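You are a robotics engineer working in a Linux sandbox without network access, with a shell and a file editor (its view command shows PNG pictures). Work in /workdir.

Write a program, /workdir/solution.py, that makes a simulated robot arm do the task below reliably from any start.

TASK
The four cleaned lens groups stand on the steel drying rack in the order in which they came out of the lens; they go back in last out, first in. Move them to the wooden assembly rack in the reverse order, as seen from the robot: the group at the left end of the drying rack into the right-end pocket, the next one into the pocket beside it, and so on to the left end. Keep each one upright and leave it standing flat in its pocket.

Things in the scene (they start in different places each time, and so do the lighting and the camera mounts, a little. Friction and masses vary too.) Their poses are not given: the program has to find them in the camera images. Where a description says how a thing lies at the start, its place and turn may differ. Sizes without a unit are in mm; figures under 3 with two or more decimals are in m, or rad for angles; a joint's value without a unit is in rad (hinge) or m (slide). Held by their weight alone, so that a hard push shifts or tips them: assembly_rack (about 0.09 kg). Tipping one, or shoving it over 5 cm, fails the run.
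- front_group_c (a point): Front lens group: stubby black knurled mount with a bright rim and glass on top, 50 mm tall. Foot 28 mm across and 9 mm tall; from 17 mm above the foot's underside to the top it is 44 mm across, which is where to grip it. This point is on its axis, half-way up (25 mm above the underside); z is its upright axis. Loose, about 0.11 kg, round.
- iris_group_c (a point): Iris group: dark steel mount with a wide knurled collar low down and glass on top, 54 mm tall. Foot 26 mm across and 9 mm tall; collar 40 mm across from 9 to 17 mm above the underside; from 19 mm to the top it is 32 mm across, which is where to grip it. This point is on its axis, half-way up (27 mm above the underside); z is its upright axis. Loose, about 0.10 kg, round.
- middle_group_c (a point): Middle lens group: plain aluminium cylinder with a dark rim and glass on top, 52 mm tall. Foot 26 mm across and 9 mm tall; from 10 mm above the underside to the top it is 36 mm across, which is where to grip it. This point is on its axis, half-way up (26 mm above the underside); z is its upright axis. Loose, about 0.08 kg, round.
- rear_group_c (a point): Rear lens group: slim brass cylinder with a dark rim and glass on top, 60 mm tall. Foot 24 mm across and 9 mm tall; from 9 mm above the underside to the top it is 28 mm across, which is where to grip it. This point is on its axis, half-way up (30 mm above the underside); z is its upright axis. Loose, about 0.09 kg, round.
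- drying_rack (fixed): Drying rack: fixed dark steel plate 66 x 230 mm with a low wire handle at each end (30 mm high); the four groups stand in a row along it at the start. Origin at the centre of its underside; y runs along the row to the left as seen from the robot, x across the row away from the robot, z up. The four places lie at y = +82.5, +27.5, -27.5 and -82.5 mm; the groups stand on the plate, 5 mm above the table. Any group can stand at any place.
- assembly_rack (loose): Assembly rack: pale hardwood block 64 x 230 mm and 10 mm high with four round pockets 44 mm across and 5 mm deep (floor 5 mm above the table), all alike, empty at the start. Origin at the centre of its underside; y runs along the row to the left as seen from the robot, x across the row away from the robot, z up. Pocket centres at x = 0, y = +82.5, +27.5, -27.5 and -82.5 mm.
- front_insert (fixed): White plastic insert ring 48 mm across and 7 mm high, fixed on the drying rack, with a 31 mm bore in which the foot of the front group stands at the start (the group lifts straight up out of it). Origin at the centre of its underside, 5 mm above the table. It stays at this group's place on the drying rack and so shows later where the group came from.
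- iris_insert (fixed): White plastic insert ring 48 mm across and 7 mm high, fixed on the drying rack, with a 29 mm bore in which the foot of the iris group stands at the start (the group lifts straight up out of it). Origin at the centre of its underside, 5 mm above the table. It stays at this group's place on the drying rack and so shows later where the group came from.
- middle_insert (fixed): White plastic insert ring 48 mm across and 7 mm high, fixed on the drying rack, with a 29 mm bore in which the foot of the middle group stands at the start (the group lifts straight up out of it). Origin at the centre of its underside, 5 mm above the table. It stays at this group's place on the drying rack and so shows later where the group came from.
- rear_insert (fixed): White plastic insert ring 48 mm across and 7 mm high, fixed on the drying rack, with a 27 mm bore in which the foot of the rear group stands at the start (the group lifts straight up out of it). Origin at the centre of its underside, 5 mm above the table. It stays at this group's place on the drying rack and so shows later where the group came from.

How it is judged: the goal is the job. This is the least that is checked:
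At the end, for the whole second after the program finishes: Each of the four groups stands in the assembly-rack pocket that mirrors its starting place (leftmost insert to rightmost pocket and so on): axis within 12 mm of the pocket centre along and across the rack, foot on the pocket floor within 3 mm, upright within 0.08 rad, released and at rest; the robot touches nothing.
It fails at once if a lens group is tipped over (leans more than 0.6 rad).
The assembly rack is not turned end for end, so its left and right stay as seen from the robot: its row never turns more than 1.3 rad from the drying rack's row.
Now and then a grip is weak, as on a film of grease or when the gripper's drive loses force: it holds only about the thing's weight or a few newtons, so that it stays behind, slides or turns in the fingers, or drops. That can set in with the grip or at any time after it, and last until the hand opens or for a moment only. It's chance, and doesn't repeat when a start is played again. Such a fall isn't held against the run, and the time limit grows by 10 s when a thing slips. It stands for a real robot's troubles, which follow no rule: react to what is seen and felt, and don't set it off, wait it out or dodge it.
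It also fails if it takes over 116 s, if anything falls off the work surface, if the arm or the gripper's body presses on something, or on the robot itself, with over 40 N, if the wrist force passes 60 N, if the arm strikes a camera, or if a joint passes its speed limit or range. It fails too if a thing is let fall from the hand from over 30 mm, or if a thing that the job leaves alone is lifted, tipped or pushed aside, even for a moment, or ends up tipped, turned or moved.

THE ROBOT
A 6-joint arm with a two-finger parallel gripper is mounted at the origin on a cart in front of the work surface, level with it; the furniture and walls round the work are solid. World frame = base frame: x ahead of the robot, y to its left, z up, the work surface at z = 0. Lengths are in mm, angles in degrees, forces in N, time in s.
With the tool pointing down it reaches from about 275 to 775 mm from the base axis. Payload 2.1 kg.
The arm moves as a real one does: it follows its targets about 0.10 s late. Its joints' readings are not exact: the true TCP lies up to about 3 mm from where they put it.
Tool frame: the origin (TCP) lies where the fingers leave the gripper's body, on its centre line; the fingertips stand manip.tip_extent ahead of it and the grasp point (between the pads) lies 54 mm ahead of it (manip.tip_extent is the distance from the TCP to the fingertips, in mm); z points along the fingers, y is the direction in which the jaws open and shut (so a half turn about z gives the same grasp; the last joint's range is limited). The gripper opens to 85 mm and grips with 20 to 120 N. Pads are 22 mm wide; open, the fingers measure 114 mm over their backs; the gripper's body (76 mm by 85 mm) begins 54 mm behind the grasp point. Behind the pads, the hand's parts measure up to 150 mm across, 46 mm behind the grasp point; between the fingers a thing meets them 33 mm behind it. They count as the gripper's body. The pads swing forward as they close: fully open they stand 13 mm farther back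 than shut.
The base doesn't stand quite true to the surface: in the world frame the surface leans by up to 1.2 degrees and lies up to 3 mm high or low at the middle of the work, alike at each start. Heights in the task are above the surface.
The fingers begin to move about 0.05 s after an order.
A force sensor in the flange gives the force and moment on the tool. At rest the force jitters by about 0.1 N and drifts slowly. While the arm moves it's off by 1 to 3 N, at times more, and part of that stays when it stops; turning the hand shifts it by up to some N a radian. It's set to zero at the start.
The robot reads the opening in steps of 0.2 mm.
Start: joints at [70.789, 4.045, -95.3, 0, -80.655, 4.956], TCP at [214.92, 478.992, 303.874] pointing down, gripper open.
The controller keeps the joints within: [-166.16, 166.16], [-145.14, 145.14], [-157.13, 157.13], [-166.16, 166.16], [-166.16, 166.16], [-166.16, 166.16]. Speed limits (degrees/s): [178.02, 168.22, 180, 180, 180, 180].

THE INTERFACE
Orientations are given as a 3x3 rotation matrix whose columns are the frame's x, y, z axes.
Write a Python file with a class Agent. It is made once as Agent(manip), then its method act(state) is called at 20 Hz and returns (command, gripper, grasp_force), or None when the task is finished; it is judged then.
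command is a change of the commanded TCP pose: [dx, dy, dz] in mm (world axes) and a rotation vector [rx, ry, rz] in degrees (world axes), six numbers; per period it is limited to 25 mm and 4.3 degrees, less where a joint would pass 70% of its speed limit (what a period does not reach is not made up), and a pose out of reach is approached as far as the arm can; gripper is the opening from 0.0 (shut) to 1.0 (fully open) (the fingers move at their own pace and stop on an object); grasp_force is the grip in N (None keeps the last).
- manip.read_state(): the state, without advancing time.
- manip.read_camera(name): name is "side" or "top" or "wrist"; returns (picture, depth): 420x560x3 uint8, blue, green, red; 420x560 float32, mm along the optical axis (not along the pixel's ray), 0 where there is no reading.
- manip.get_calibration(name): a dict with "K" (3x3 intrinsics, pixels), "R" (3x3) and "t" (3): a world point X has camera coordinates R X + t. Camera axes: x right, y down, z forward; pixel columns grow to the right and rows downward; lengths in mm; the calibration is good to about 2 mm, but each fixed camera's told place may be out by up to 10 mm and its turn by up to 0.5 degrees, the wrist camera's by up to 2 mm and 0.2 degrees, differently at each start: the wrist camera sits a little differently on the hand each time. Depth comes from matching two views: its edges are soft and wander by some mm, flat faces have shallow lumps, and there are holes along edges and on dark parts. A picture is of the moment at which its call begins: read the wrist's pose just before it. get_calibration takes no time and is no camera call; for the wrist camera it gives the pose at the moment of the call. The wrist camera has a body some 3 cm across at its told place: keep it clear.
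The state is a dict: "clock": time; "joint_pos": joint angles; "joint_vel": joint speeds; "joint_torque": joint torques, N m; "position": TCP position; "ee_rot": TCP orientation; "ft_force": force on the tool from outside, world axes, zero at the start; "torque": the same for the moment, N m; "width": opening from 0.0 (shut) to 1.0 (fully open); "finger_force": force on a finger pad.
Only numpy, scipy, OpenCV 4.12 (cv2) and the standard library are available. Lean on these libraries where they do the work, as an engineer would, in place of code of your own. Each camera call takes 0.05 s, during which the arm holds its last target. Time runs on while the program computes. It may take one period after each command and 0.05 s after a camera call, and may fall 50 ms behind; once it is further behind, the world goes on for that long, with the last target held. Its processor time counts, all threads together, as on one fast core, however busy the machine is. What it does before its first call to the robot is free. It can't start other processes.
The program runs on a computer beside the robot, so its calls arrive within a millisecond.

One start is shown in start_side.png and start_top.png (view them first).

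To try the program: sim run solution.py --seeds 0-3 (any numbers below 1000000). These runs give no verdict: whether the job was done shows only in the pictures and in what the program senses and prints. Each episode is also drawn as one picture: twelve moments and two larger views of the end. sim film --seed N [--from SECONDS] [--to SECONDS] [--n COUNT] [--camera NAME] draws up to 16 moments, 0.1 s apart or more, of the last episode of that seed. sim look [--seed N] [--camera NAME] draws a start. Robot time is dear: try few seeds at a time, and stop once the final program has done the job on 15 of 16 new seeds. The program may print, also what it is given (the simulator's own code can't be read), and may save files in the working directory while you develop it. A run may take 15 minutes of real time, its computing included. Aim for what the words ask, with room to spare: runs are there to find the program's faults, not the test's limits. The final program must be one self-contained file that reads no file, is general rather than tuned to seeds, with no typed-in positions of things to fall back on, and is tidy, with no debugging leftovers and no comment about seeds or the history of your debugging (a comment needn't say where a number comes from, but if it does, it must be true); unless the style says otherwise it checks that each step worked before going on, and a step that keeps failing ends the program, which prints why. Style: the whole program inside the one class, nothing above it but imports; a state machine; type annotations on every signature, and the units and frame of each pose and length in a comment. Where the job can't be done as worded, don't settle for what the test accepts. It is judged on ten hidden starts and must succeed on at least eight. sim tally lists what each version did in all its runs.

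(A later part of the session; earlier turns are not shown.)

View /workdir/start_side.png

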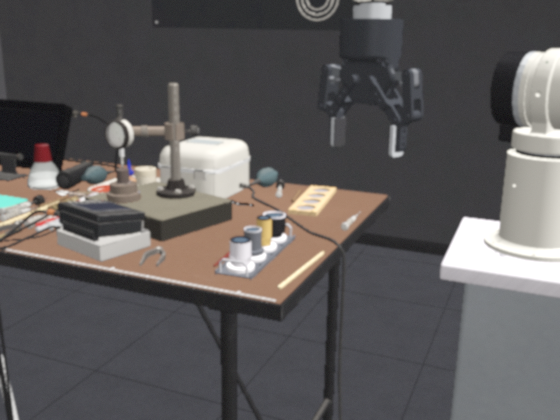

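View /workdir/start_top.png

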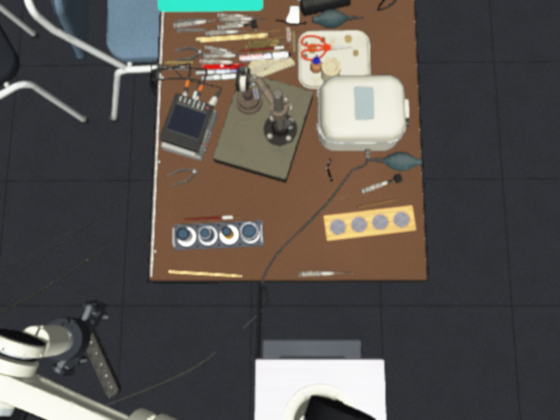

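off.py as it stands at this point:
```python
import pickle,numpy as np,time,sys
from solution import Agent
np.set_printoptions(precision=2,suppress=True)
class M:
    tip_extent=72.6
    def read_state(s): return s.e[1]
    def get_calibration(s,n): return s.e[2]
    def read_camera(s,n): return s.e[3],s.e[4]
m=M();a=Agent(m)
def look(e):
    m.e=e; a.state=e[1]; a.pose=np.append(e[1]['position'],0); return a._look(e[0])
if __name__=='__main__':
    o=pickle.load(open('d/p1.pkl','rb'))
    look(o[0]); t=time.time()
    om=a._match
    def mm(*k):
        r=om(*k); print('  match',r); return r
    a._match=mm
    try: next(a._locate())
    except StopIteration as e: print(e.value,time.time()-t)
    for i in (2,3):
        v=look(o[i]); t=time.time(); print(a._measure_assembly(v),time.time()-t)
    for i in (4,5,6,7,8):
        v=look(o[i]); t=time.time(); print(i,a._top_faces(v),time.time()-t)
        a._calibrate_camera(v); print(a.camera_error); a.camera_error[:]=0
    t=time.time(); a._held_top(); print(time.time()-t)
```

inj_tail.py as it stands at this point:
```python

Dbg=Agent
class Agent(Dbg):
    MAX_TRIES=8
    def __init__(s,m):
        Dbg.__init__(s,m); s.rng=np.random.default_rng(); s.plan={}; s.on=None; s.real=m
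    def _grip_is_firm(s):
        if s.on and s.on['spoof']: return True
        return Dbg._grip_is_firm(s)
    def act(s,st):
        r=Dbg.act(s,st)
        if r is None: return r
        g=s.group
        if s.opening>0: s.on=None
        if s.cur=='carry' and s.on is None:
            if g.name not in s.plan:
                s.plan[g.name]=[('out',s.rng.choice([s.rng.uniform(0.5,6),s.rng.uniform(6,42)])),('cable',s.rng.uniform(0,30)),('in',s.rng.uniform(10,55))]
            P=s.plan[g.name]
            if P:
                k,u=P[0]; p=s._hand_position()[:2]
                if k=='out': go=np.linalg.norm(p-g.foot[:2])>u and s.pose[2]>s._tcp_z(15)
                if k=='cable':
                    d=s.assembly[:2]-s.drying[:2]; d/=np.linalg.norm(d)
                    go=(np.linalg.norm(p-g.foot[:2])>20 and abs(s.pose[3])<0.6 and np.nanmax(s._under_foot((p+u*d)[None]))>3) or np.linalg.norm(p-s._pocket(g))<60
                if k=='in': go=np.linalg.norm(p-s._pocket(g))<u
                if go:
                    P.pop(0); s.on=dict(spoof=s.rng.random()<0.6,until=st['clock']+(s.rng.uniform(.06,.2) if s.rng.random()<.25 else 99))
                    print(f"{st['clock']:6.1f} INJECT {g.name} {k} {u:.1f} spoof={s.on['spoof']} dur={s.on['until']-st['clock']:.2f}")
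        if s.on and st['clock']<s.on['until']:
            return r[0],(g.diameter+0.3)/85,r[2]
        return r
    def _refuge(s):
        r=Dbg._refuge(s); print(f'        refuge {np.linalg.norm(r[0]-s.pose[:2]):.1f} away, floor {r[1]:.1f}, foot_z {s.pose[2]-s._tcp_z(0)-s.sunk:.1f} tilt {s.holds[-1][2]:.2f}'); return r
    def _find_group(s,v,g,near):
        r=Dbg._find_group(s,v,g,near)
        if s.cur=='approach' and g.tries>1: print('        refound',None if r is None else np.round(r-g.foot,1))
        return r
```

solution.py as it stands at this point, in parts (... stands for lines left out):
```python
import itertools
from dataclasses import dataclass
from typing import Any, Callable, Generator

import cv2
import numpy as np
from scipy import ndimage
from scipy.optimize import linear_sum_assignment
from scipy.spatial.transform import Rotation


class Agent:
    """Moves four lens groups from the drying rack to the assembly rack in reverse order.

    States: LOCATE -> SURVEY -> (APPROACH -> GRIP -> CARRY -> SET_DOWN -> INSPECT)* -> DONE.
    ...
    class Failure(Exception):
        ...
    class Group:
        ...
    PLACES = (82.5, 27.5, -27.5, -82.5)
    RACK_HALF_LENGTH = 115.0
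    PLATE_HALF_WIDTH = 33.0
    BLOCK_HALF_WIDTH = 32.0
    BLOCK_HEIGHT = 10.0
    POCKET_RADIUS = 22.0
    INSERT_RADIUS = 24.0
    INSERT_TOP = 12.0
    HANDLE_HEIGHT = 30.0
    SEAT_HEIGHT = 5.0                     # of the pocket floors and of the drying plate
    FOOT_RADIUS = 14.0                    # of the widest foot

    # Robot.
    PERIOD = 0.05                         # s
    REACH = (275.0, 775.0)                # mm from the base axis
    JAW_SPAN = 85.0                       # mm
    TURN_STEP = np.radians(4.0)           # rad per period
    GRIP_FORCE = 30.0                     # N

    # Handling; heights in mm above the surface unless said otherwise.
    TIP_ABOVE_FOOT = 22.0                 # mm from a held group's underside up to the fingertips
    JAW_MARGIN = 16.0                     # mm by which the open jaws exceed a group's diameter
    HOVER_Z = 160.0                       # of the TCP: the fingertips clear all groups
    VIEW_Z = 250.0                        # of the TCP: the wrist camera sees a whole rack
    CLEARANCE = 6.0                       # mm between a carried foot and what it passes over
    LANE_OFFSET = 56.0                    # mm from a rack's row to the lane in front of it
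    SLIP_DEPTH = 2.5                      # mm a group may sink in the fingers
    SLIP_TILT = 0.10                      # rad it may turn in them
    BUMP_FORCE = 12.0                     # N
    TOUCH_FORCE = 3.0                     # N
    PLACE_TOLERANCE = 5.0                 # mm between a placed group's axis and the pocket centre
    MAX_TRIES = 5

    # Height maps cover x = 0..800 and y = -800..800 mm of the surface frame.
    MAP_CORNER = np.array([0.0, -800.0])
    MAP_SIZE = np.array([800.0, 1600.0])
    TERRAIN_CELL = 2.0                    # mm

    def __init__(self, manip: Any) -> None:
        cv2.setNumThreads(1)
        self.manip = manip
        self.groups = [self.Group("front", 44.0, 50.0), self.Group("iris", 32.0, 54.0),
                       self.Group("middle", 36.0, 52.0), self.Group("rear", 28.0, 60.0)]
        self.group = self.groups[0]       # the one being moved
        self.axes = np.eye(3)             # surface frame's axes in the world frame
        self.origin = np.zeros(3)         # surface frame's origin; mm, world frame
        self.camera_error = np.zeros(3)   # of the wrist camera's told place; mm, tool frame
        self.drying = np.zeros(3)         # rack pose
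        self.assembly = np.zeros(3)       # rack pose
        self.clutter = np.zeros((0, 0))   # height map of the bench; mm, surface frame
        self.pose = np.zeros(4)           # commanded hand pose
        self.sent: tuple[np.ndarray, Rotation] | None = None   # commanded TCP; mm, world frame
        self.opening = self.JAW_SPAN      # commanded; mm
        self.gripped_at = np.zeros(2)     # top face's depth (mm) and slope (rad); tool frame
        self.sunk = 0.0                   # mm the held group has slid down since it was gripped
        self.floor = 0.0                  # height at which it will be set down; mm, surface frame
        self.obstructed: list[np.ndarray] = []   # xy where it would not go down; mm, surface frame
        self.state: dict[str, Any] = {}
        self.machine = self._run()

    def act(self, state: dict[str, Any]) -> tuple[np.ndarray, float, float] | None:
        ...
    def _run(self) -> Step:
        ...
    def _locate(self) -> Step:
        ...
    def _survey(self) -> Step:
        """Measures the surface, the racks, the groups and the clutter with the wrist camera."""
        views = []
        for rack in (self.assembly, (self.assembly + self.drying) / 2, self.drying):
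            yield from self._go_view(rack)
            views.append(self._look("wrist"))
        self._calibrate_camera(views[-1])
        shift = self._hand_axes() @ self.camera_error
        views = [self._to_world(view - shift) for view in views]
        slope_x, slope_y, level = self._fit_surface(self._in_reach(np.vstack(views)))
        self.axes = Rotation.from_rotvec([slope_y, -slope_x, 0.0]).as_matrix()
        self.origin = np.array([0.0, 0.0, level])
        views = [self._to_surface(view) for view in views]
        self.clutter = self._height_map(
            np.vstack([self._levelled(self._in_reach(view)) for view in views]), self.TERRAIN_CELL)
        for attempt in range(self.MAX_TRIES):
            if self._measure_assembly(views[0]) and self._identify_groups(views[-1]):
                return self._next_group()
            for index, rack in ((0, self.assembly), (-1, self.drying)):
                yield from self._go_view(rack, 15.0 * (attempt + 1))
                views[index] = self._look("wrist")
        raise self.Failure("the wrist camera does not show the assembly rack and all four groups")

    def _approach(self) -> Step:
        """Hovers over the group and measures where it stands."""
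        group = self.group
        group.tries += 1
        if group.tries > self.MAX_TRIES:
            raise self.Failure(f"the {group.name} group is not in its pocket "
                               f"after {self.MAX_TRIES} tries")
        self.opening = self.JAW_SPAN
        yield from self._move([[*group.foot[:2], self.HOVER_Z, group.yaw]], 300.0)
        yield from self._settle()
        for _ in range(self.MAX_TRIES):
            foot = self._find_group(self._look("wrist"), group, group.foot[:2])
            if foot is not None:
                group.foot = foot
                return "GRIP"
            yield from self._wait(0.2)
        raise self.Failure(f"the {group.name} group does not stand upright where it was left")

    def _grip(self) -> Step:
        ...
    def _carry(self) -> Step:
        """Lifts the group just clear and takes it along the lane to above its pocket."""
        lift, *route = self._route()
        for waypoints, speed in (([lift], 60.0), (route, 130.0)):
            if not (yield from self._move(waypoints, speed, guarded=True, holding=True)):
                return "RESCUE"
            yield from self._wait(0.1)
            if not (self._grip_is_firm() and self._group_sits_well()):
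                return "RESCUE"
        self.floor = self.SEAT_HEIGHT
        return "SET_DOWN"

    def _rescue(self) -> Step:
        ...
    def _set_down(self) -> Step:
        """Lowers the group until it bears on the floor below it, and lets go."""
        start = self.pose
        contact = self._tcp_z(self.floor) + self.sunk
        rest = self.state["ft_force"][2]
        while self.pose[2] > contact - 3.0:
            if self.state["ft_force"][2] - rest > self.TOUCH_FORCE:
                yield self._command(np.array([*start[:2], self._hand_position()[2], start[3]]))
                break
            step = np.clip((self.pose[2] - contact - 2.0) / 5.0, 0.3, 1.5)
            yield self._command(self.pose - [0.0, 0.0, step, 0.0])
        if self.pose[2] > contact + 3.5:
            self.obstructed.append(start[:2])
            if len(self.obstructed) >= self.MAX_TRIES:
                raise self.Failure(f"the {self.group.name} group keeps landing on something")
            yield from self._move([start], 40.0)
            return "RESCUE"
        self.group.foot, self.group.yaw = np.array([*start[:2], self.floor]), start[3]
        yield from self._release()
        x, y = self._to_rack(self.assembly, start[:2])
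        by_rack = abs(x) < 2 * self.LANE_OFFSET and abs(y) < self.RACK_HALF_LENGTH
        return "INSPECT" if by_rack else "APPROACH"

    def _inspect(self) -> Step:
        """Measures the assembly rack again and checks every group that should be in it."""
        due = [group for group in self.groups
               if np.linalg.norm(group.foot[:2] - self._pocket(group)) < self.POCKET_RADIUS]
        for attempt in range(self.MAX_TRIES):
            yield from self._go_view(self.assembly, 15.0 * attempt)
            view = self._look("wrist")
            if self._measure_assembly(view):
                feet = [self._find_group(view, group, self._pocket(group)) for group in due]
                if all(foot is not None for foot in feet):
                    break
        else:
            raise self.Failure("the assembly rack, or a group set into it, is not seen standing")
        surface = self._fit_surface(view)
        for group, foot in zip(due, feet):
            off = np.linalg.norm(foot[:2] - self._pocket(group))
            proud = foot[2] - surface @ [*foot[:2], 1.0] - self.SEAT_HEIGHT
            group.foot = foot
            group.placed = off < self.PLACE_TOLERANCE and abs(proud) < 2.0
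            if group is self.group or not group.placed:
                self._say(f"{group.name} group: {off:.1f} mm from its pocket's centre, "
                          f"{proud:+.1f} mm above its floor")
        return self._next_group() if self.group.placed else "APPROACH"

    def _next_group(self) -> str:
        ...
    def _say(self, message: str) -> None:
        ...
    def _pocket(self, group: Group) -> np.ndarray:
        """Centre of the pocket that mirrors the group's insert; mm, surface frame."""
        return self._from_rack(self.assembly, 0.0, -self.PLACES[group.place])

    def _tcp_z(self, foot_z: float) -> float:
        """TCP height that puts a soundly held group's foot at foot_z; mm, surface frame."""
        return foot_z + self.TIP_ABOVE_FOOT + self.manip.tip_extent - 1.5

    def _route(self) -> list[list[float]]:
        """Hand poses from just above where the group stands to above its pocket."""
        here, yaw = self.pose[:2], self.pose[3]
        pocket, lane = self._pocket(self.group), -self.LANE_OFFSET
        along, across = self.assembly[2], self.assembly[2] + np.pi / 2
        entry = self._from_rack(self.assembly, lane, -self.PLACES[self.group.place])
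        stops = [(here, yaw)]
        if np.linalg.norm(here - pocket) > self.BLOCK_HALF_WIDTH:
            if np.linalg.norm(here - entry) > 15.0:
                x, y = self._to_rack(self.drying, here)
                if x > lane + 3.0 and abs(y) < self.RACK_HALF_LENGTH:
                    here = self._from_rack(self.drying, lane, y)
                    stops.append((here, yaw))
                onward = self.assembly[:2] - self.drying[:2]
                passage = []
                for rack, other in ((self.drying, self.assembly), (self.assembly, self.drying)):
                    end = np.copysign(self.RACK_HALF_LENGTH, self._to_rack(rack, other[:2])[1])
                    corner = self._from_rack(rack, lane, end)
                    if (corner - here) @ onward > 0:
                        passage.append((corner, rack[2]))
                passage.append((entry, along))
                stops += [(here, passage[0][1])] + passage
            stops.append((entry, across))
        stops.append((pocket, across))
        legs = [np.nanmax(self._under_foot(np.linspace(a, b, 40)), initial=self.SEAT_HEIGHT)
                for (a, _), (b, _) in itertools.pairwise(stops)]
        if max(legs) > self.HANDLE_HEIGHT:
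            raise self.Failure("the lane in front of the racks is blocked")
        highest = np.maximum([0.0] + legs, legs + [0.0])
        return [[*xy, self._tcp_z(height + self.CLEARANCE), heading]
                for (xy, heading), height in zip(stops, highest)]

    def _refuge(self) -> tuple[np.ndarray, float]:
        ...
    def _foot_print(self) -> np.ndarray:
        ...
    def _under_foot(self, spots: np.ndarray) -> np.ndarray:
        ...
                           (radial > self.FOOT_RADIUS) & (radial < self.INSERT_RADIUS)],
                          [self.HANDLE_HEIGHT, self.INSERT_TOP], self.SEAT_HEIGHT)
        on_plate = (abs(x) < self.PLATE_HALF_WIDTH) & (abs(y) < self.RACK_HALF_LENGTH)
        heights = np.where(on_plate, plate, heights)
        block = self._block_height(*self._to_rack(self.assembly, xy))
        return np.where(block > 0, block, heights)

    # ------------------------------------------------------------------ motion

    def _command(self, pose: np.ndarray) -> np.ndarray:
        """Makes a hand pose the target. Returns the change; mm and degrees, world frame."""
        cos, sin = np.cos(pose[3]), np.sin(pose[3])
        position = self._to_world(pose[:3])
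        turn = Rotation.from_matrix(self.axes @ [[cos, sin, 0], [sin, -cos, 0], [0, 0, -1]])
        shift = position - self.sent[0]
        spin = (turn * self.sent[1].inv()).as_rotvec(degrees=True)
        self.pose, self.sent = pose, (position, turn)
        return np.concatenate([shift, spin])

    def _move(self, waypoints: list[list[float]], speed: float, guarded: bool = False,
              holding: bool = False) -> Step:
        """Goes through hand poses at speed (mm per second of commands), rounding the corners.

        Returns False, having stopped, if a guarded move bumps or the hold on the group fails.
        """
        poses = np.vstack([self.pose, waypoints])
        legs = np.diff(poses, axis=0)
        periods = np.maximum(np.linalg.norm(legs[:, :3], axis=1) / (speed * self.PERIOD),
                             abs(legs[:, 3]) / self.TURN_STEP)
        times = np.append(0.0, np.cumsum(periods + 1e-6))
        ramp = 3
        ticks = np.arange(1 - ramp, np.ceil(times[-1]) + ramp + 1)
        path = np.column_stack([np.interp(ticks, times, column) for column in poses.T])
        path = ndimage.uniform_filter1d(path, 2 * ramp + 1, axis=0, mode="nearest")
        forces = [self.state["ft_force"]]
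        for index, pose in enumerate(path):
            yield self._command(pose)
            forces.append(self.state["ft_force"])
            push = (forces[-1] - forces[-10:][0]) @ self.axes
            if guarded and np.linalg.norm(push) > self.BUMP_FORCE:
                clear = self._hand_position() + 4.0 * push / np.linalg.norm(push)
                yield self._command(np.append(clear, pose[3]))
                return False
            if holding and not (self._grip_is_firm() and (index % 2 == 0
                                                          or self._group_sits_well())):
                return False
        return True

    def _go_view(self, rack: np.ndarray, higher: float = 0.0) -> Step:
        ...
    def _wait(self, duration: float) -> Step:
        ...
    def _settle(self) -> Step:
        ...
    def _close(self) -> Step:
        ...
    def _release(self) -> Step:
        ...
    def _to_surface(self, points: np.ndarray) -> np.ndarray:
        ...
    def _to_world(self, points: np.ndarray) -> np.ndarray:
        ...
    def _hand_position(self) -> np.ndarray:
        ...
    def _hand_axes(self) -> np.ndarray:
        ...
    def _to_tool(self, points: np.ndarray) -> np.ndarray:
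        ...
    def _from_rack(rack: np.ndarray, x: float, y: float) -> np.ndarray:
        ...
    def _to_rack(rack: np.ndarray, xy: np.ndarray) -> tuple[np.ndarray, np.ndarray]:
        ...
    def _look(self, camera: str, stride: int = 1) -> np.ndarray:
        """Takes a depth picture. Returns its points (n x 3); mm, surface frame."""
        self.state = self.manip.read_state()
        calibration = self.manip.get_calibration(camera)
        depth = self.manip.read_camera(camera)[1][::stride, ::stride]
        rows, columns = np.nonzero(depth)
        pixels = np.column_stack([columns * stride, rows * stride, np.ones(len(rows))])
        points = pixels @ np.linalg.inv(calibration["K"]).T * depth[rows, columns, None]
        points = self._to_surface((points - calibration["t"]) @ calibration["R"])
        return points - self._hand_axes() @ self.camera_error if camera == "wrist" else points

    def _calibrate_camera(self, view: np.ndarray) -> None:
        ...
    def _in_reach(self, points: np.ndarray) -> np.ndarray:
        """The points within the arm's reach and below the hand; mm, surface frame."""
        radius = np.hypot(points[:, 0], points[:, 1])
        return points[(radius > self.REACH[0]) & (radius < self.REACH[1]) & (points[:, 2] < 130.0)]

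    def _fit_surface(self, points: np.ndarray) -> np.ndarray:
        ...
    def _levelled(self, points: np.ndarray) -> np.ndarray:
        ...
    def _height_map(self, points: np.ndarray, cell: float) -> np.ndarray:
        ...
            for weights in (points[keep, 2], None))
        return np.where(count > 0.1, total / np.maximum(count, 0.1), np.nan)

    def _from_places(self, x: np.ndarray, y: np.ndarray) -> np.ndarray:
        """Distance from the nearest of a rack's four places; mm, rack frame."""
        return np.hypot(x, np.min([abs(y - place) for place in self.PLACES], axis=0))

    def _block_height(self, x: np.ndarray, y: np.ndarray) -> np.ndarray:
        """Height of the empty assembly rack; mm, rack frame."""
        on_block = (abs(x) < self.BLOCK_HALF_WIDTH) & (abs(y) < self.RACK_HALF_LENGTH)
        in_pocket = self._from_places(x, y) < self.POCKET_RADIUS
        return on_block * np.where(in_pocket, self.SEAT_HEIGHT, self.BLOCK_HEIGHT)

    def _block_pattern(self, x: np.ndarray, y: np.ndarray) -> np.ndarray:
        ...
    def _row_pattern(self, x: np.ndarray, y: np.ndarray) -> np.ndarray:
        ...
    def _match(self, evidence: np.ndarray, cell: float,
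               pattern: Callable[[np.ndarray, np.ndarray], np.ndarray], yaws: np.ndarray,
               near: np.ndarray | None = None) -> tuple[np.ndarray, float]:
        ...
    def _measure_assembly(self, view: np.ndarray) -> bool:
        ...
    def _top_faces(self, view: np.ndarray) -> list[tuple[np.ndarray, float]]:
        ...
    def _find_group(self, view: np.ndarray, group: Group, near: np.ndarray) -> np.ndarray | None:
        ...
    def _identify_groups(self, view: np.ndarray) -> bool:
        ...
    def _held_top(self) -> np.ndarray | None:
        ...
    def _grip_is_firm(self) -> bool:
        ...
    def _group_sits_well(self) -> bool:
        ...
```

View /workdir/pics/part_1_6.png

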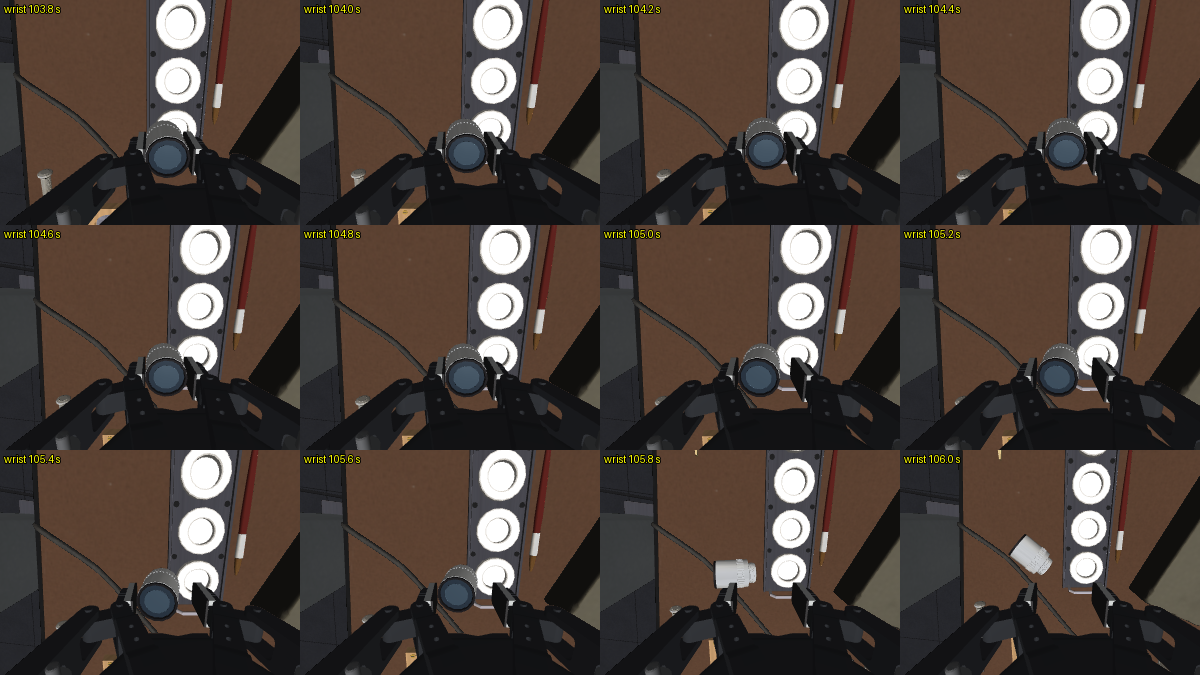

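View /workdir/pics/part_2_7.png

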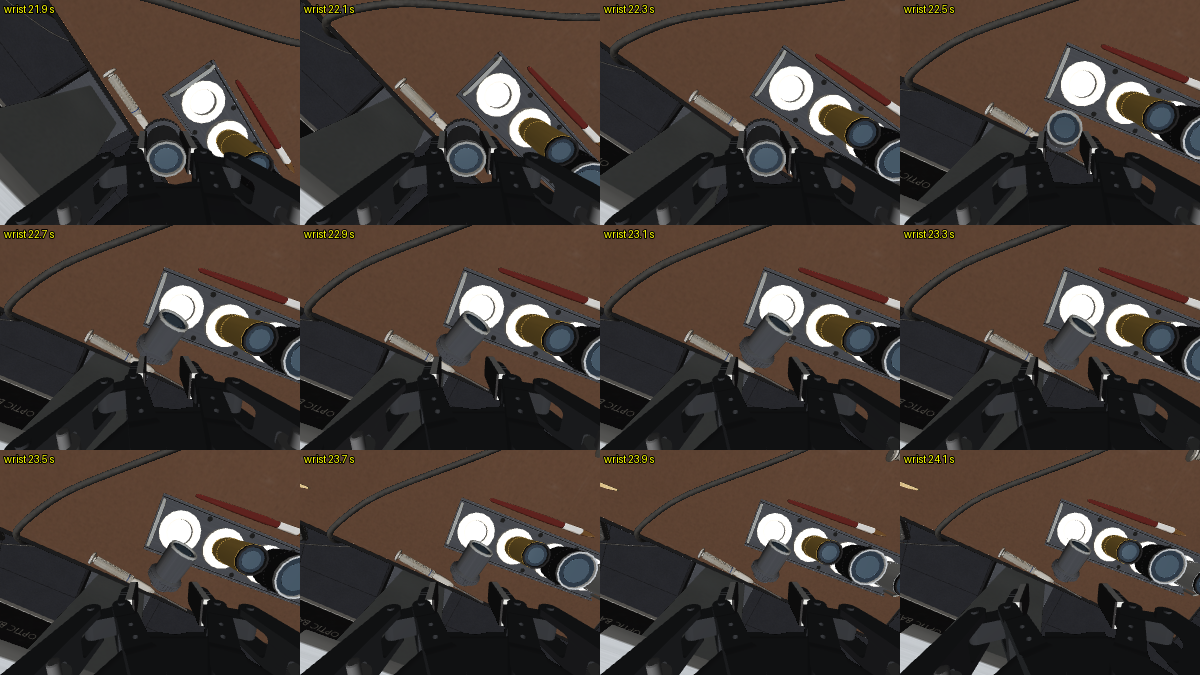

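```bash
cd /workdir; python3 - <<'E'
s=open('solution.py').read()
def cut(a,b,new):
    global s
    i=s.index(a); j=s.index(b,i); s=s[:i]+new+s[j:]
def rep(a,b):
    global s
    assert s.count(a)==1,a
    s=s.replace(a,b)
cut("    def _route(","    # ------------------------------------------------------------------ motion",'''    def _update_ground(self) -> None:
        """Maps the highest and lowest ground under a foot, with both racks drawn in empty."""
        xy = (np.moveaxis(np.indices(self.clutter.shape), 0, -1) + 0.5) * self.GROUND_CELL
        xy += self.MAP_CORNER
        ground = self.clutter.astype(np.float32)
        for rack, model in ((self.drying, self._plate_height), (self.assembly, self._block_height)):
            near = (abs(xy - rack[:2]) < self.RACK_HALF_LENGTH + 10.0).all(axis=-1)
            heights = model(*self._to_rack(rack, xy[near]))
            ground[near] = np.where(heights > 0, heights, ground[near])
        size = 2 * round((self.FOOT_RADIUS + 2.0) / self.GROUND_CELL) + 1
        foot = cv2.getStructuringElement(cv2.MORPH_ELLIPSE, (size, size))
        self.ground = np.stack([cv2.dilate(np.nan_to_num(ground, nan=0.0), foot),
                                cv2.erode(np.nan_to_num(ground, nan=-20.0), foot)])

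    def _under_foot(self, spots: np.ndarray) -> tuple[np.ndarray, np.ndarray]:
        """Height of the ground under a foot at each xy, and how uneven it is; mm, surface frame."""
        cells = ((spots - self.MAP_CORNER) / self.GROUND_CELL - 0.5).T
        highest, lowest = (ndimage.map_coordinates(layer, cells, order=0, mode="nearest")
                           for layer in self.ground)
        return highest, highest - lowest

    def _room(self, spots: np.ndarray) -> np.ndarray:
        """Gap from the held group at each xy to the other groups and the handles; mm."""
        posts = [(group.foot[:2], max(group.diameter / 2, self.COLLAR_RADIUS))
                 for group in self.groups if group is not self.group]
        posts += [(self._from_rack(self.drying, x, side * self.HANDLE_Y), 2.0)
                  for x in np.linspace(-27.0, 27.0, 7) for side in (-1, 1)]
        centres, radii = map(np.array, zip(*posts))
        own = max(self.group.diameter / 2, self.COLLAR_RADIUS)
        return (cdist(spots, centres) - radii).min(axis=1) - own

    def _candidate_tracks(self) -> list[list[np.ndarray]]:
        """Ways from the group to its pocket, as lists of xy; mm, surface frame."""
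        here, pocket = self.group.foot[:2], self._pocket(self.group)
        if np.linalg.norm(here - pocket) < self.BLOCK_HALF_WIDTH:
            return [[here, pocket]]
        x, y = self._to_rack(self.drying, here)
        on_plate = abs(x) < self.PLATE_HALF_WIDTH and abs(y) < self.RACK_HALF_LENGTH
        exits = [[self._from_rack(self.drying, -lane, y)] for lane in self.LANES]
        entries = [[self._from_rack(self.assembly, -lane, -self.PLACES[self.group.place])]
                   for lane in self.LANES]
        corners = []
        for rack, other in ((self.drying, self.assembly), (self.assembly, self.drying)):
            end = np.copysign(self.RACK_HALF_LENGTH + 15.0, self._to_rack(rack, other[:2])[1])
            corners.append([[], [self._from_rack(rack, -self.LANES[1], end)]])
        return [[here, *itertools.chain(*parts), pocket]
                for parts in itertools.product(exits if on_plate else [[]], *corners, entries)]

    def _poses_along(self, track: list[np.ndarray]) -> np.ndarray:
        """Hand poses that carry the group low along a track, the jaws in line with each leg."""
        stops = [(track[0], self.group.yaw)]
        for start, end in itertools.pairwise(track):
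            leg, yaw = end - start, stops[-1][1]
            if end is track[-1]:
                yaw = self.assembly[2] + np.pi / 2
            elif np.linalg.norm(leg) > 15.0 and abs(leg @ [np.cos(yaw), np.sin(yaw)]) > 5.0:
                yaw = np.arctan2(leg[1], leg[0]) % np.pi - np.pi / 2
            stops += [(start, yaw), (end, yaw)]
        legs = [self._under_foot(np.linspace(a, b, 60))[0].max()
                for (a, _), (b, _) in itertools.pairwise(stops)]
        heights = np.maximum([0.0] + legs, legs + [0.0]) + self.CLEARANCE
        return np.array([[*xy, self._tcp_z(height), yaw]
                         for (xy, yaw), height in zip(stops, heights)])

    def _plan_route(self) -> np.ndarray:
        """The clear route that is quickest and least over uneven ground, as hand poses."""
        self._update_ground()
        options = []
        for track in self._candidate_tracks():
            route = self._poses_along(track)
            path = self._sample(route, self.CARRY_SPEED)
            room = self._room(path[:, :2])
            if room.min() > min(3.0, room[0] - 1.0) and route[:, 2].max() < self._tcp_z(30.0):
                uneven = self._under_foot(path[:, :2])[1] > self.LEVEL
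                options.append((len(path) + 3 * uneven.sum(), route))
        if not options:
            raise self.Failure(f"there is no clear way for the {self.group.name} group")
        return min(options, key=lambda option: option[0])[1]

    def _refuge(self) -> tuple[np.ndarray, float]:
        """A near, level spot that the held group reaches along the jaws without climbing.

        Returns its xy and its height; mm, surface frame.
        """
        here, stood, pocket = self.pose[:2], self.group.foot, self._pocket(self.group)
        foot_z = self.pose[2] - self._tcp_z(0.0) - self.sunk
        if not self.obstructed:
            left_behind = foot_z < stood[2] + 3.0
            if np.linalg.norm(here - stood[:2]) < (15.0 if left_behind else 2.5):
                return stood[:2], stood[2]
            if np.linalg.norm(here - pocket) < self.POCKET_RADIUS and foot_z > 3.0:
                return pocket, self.SEAT_HEIGHT
        jaws = np.array([np.sin(self.pose[3]), -np.cos(self.pose[3])])
        steps = np.arange(0.0, 90.0)
        options = []
        for direction in (jaws, -jaws):
            spots = here + steps[:, None] * direction
            height, unevenness = self._under_foot(spots)
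            blocked = (steps > 5.0) & ((height > foot_z + 2.5) | (self._room(spots) < 2.0))
            cost = steps + 30.0 * np.maximum(unevenness - self.LEVEL, 0.0)
            for xy in self.obstructed:
                cost += 500.0 * (np.linalg.norm(spots - xy, axis=1) < 25.0)
            best = np.argmin(np.where(np.logical_or.accumulate(blocked), np.inf, cost))
            options.append((cost[best], spots[best], min(height[best], max(foot_z, 0.0))))
        return min(options, key=lambda option: option[0])[1:]

''')
rep("        lift, *route = self._route()\n        for waypoints, speed in (([lift], 60.0), (route, 130.0)):",
    "        for waypoints, speed in ((self.route[:1], 60.0), (self.route[1:], self.CARRY_SPEED)):")
rep('''                group.foot = foot
                return "GRIP"''','''                group.foot = foot
                self.route = self._plan_route()
                return "GRIP"''')
rep('"""Hovers over the group and measures where it stands."""','"""Hovers over the group, measures where it stands and plans its route."""')
cut("    def _move(","        forces = [self.state",'''    def _sample(self, poses: np.ndarray, speed: float) -> np.ndarray:
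        """A hand pose for each period through poses at speed (mm/s), with rounded corners."""
        legs = np.diff(poses, axis=0)
        periods = np.maximum(np.linalg.norm(legs[:, :3], axis=1) / (speed * self.PERIOD),
                             abs(legs[:, 3]) / self.TURN_STEP)
        times = np.append(0.0, np.cumsum(periods + 1e-6))
        ramp = 3
        ticks = np.arange(1 - ramp, np.ceil(times[-1]) + ramp + 1)
        path = np.column_stack([np.interp(ticks, times, column) for column in poses.T])
        return ndimage.uniform_filter1d(path, 2 * ramp + 1, axis=0, mode="nearest")

    def _move(self, waypoints: ArrayLike, speed: float, guarded: bool = False,
              holding: bool = False) -> Step:
        """Goes through hand poses at speed (mm/s; less when holding, as pictures take time).

        Returns False, having stopped, if a guarded move bumps or the hold on the group fails.
        """
        path = self._sample(np.vstack([self.pose, waypoints]), speed)
''')
rep("from scipy import ndimage\nfrom scipy.optimize import linear_sum_assignment\n","from numpy.typing import ArrayLike\nfrom scipy import ndimage\nfrom scipy.optimize import linear_sum_assignment\nfrom scipy.spatial.distance import cdist\n")
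rep("    LANE_OFFSET = 56.0                    # mm from a rack's row to the lane in front of it\n",
"    LANES = (51.0, 57.0, 63.0)            # mm from a rack's row to the lanes in front of it\n    CARRY_SPEED = 130.0                   # mm/s\n    LEVEL = 2.0                           # mm by which level ground may seem uneven\n")
rep("2 * self.LANE_OFFSET","2 * self.LANES[0]")
s=s.replace("TERRAIN_CELL = 2.0   ","GROUND_CELL = 2.0    ").replace("TERRAIN_CELL","GROUND_CELL")
rep("    HANDLE_HEIGHT = 30.0\n","    HANDLE_HEIGHT = 30.0\n    HANDLE_Y = 112.0\n")
rep("# of the widest foot\n","# of the widest foot\n    COLLAR_RADIUS = 20.0                  # of the iris group's collar\n")
rep("        self.pose = np.zeros(4) ","        self.ground = np.zeros((2, 0, 0))   # highest and lowest under a foot; mm, surface frame\n        self.route = np.zeros((0, 4))     # hand poses that carry the group to its pocket\n        self.pose = np.zeros(4) ")
rep("    def _block_height(",'''    def _plate_height(self, x: np.ndarray, y: np.ndarray) -> np.ndarray:
        """Height of the empty drying rack; mm, rack frame."""
        on_plate = (abs(x) < self.PLATE_HALF_WIDTH) & (abs(y) < self.RACK_HALF_LENGTH)
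        radial = self._from_places(x, y)
        on_insert = (radial > self.FOOT_RADIUS) & (radial < self.INSERT_RADIUS)
        return on_plate * np.select([abs(y) > self.HANDLE_Y - 3.0, on_insert],
                                    [self.HANDLE_HEIGHT, self.INSERT_TOP], self.SEAT_HEIGHT)

    def _block_height(''')
rep('''        rows, columns = np.nonzero(depth)
''','''        # Readings right beside something much nearer are smeared between the two.
        nearest = cv2.erode(np.where(depth > 0, depth, np.float32(1e6)), np.ones((9, 9), np.uint8))
        rows, columns = np.nonzero((depth > 0) & (depth - nearest < 80.0))
''')
rep("points[:, 2] < 130.0","points[:, 2] < 100.0")
open('solution.py','w').write(s)
s=open('inj_tail.py').read()
s=s.replace("np.nanmax(s._under_foot((p+u*d)[None]))>3","s._under_foot((p+u*d)[None])[0][0]>3")
open('inj_tail.py','w').write(s)
E
cat > off2.py <<'E'
import pickle,numpy as np,time,sys,glob,cv2
import off
from solution import Agent
ims=[]
for f in sorted(glob.glob('d/2*[0-9].pkl')):
    try: o=pickle.load(open(f,'rb'))
    except Exception: continue
    a=off.a=Agent(off.m); off.look(o[0])
    om=a._match; sc=[]
    def mm(ev,cell,pat,yaws,near=None):
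        r=om(ev,cell,pat,yaws,near)
        if near is None:
            e=ev.copy(); i,j=((r[0][:2]-a.MAP_CORNER)/cell).astype(int); e[i-14:i+14,j-32:j+32]=-1
            sc.append((round(float(r[1]),2),round(float(om(e,cell,pat,yaws)[1]),2)))
        else: sc.append(round(float(r[1]),2))
        return r
    a._match=mm
    try: next(a._locate())
    except StopIteration as e: pass
    it=iter(o[1:])
    def gv(*k):
        off.m.e=next(it); a.state=off.m.e[1]; a.pose=np.append(a.state['position'],0); return; yield
    a._go_view=gv
    try: next(a._survey())
    except StopIteration as e: pass
    c=a.clutter[150:320,250:620]; im=cv2.applyColorMap(np.clip(np.nan_to_num(c+2)*12,0,255).astype(np.uint8),cv2.COLORMAP_TURBO); im[np.isnan(c)]=0
    im=cv2.resize(im,None,fx=2,fy=2,interpolation=0); T=[]
    for g in sorted(a.groups,key=lambda g:g.place):
        a.group=g; t=time.time(); r=a._plan_route(); p=a._sample(r,130); T.append((round(time.time()-t,2),len(p),round(float(a._room(p[:,:2]).min())),round(float(r[:,2].max()-a._tcp_z(0)))))
        for q in p: cv2.circle(im,(int(((q[1]+800)/2-250)*2),int((q[0]/2-150)*2)),1,(255,255,255))
        g.foot=np.append(a._pocket(g),5)
    print(f,sc,T); ims.append(im[::-1,::-1])
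ims=ims[-8:]
cv2.imwrite('m.png',np.vstack([np.hstack(ims[i:i+2]) for i in range(0,len(ims)-1,2)]))
E
python3 off2.py
```

View /workdir/m.png

```text
d/214430332.pkl [(0.91, 0.53), (0.55, 0.42), 0.8, 0.82] [(0.03, 128, 8, 18), (0.03, 139, 7, 18), (0.03, 152, 9, 18), (0.03, 166, 8, 18)]
d/214888181.pkl [(0.9, 0.54), (0.56, 0.39), 0.81, 0.82] [(0.03, 120, 6, 18), (0.03, 136, 9, 18), (0.03, 157, 9, 18), (0.03, 173, 7, 18)]
d/214888189.pkl [(0.9, 0.54), (0.56, 0.39), 0.8, 0.83] [(0.03, 158, 8, 18), (0.03, 139, 10, 18), (0.03, 123, 13, 18), (0.03, 106, 8, 18)]
d/214888409.pkl [(0.92, 0.52), (0.53, 0.39), 0.8, 0.83] [(0.03, 153, 8, 18), (0.03, 136, 15, 18), (0.03, 119, 14, 18), (0.03, 104, 5, 18)]
d/214888608.pkl [(0.87, 0.53), (0.57, 0.36), 0.79, 0.82] [(0.03, 120, 8, 18), (0.03, 136, 9, 18), (0.03, 150, 8, 18), (0.03, 167, 6, 18)]
d/215202373.pkl [(0.92, 0.54), (0.48, 0.45), 0.78, 0.8] [(0.03, 154, 5, 18), (0.03, 138, 13, 18), (0.03, 126, 15, 18), (0.03, 115, 7, 18)]
d/215202431.pkl [(0.91, 0.54), (0.54, 0.39), 0.82, 0.83] [(0.03, 131, 6, 18), (0.03, 142, 8, 18), (0.03, 154, 6, 18), (0.03, 169, 8, 20)]
```

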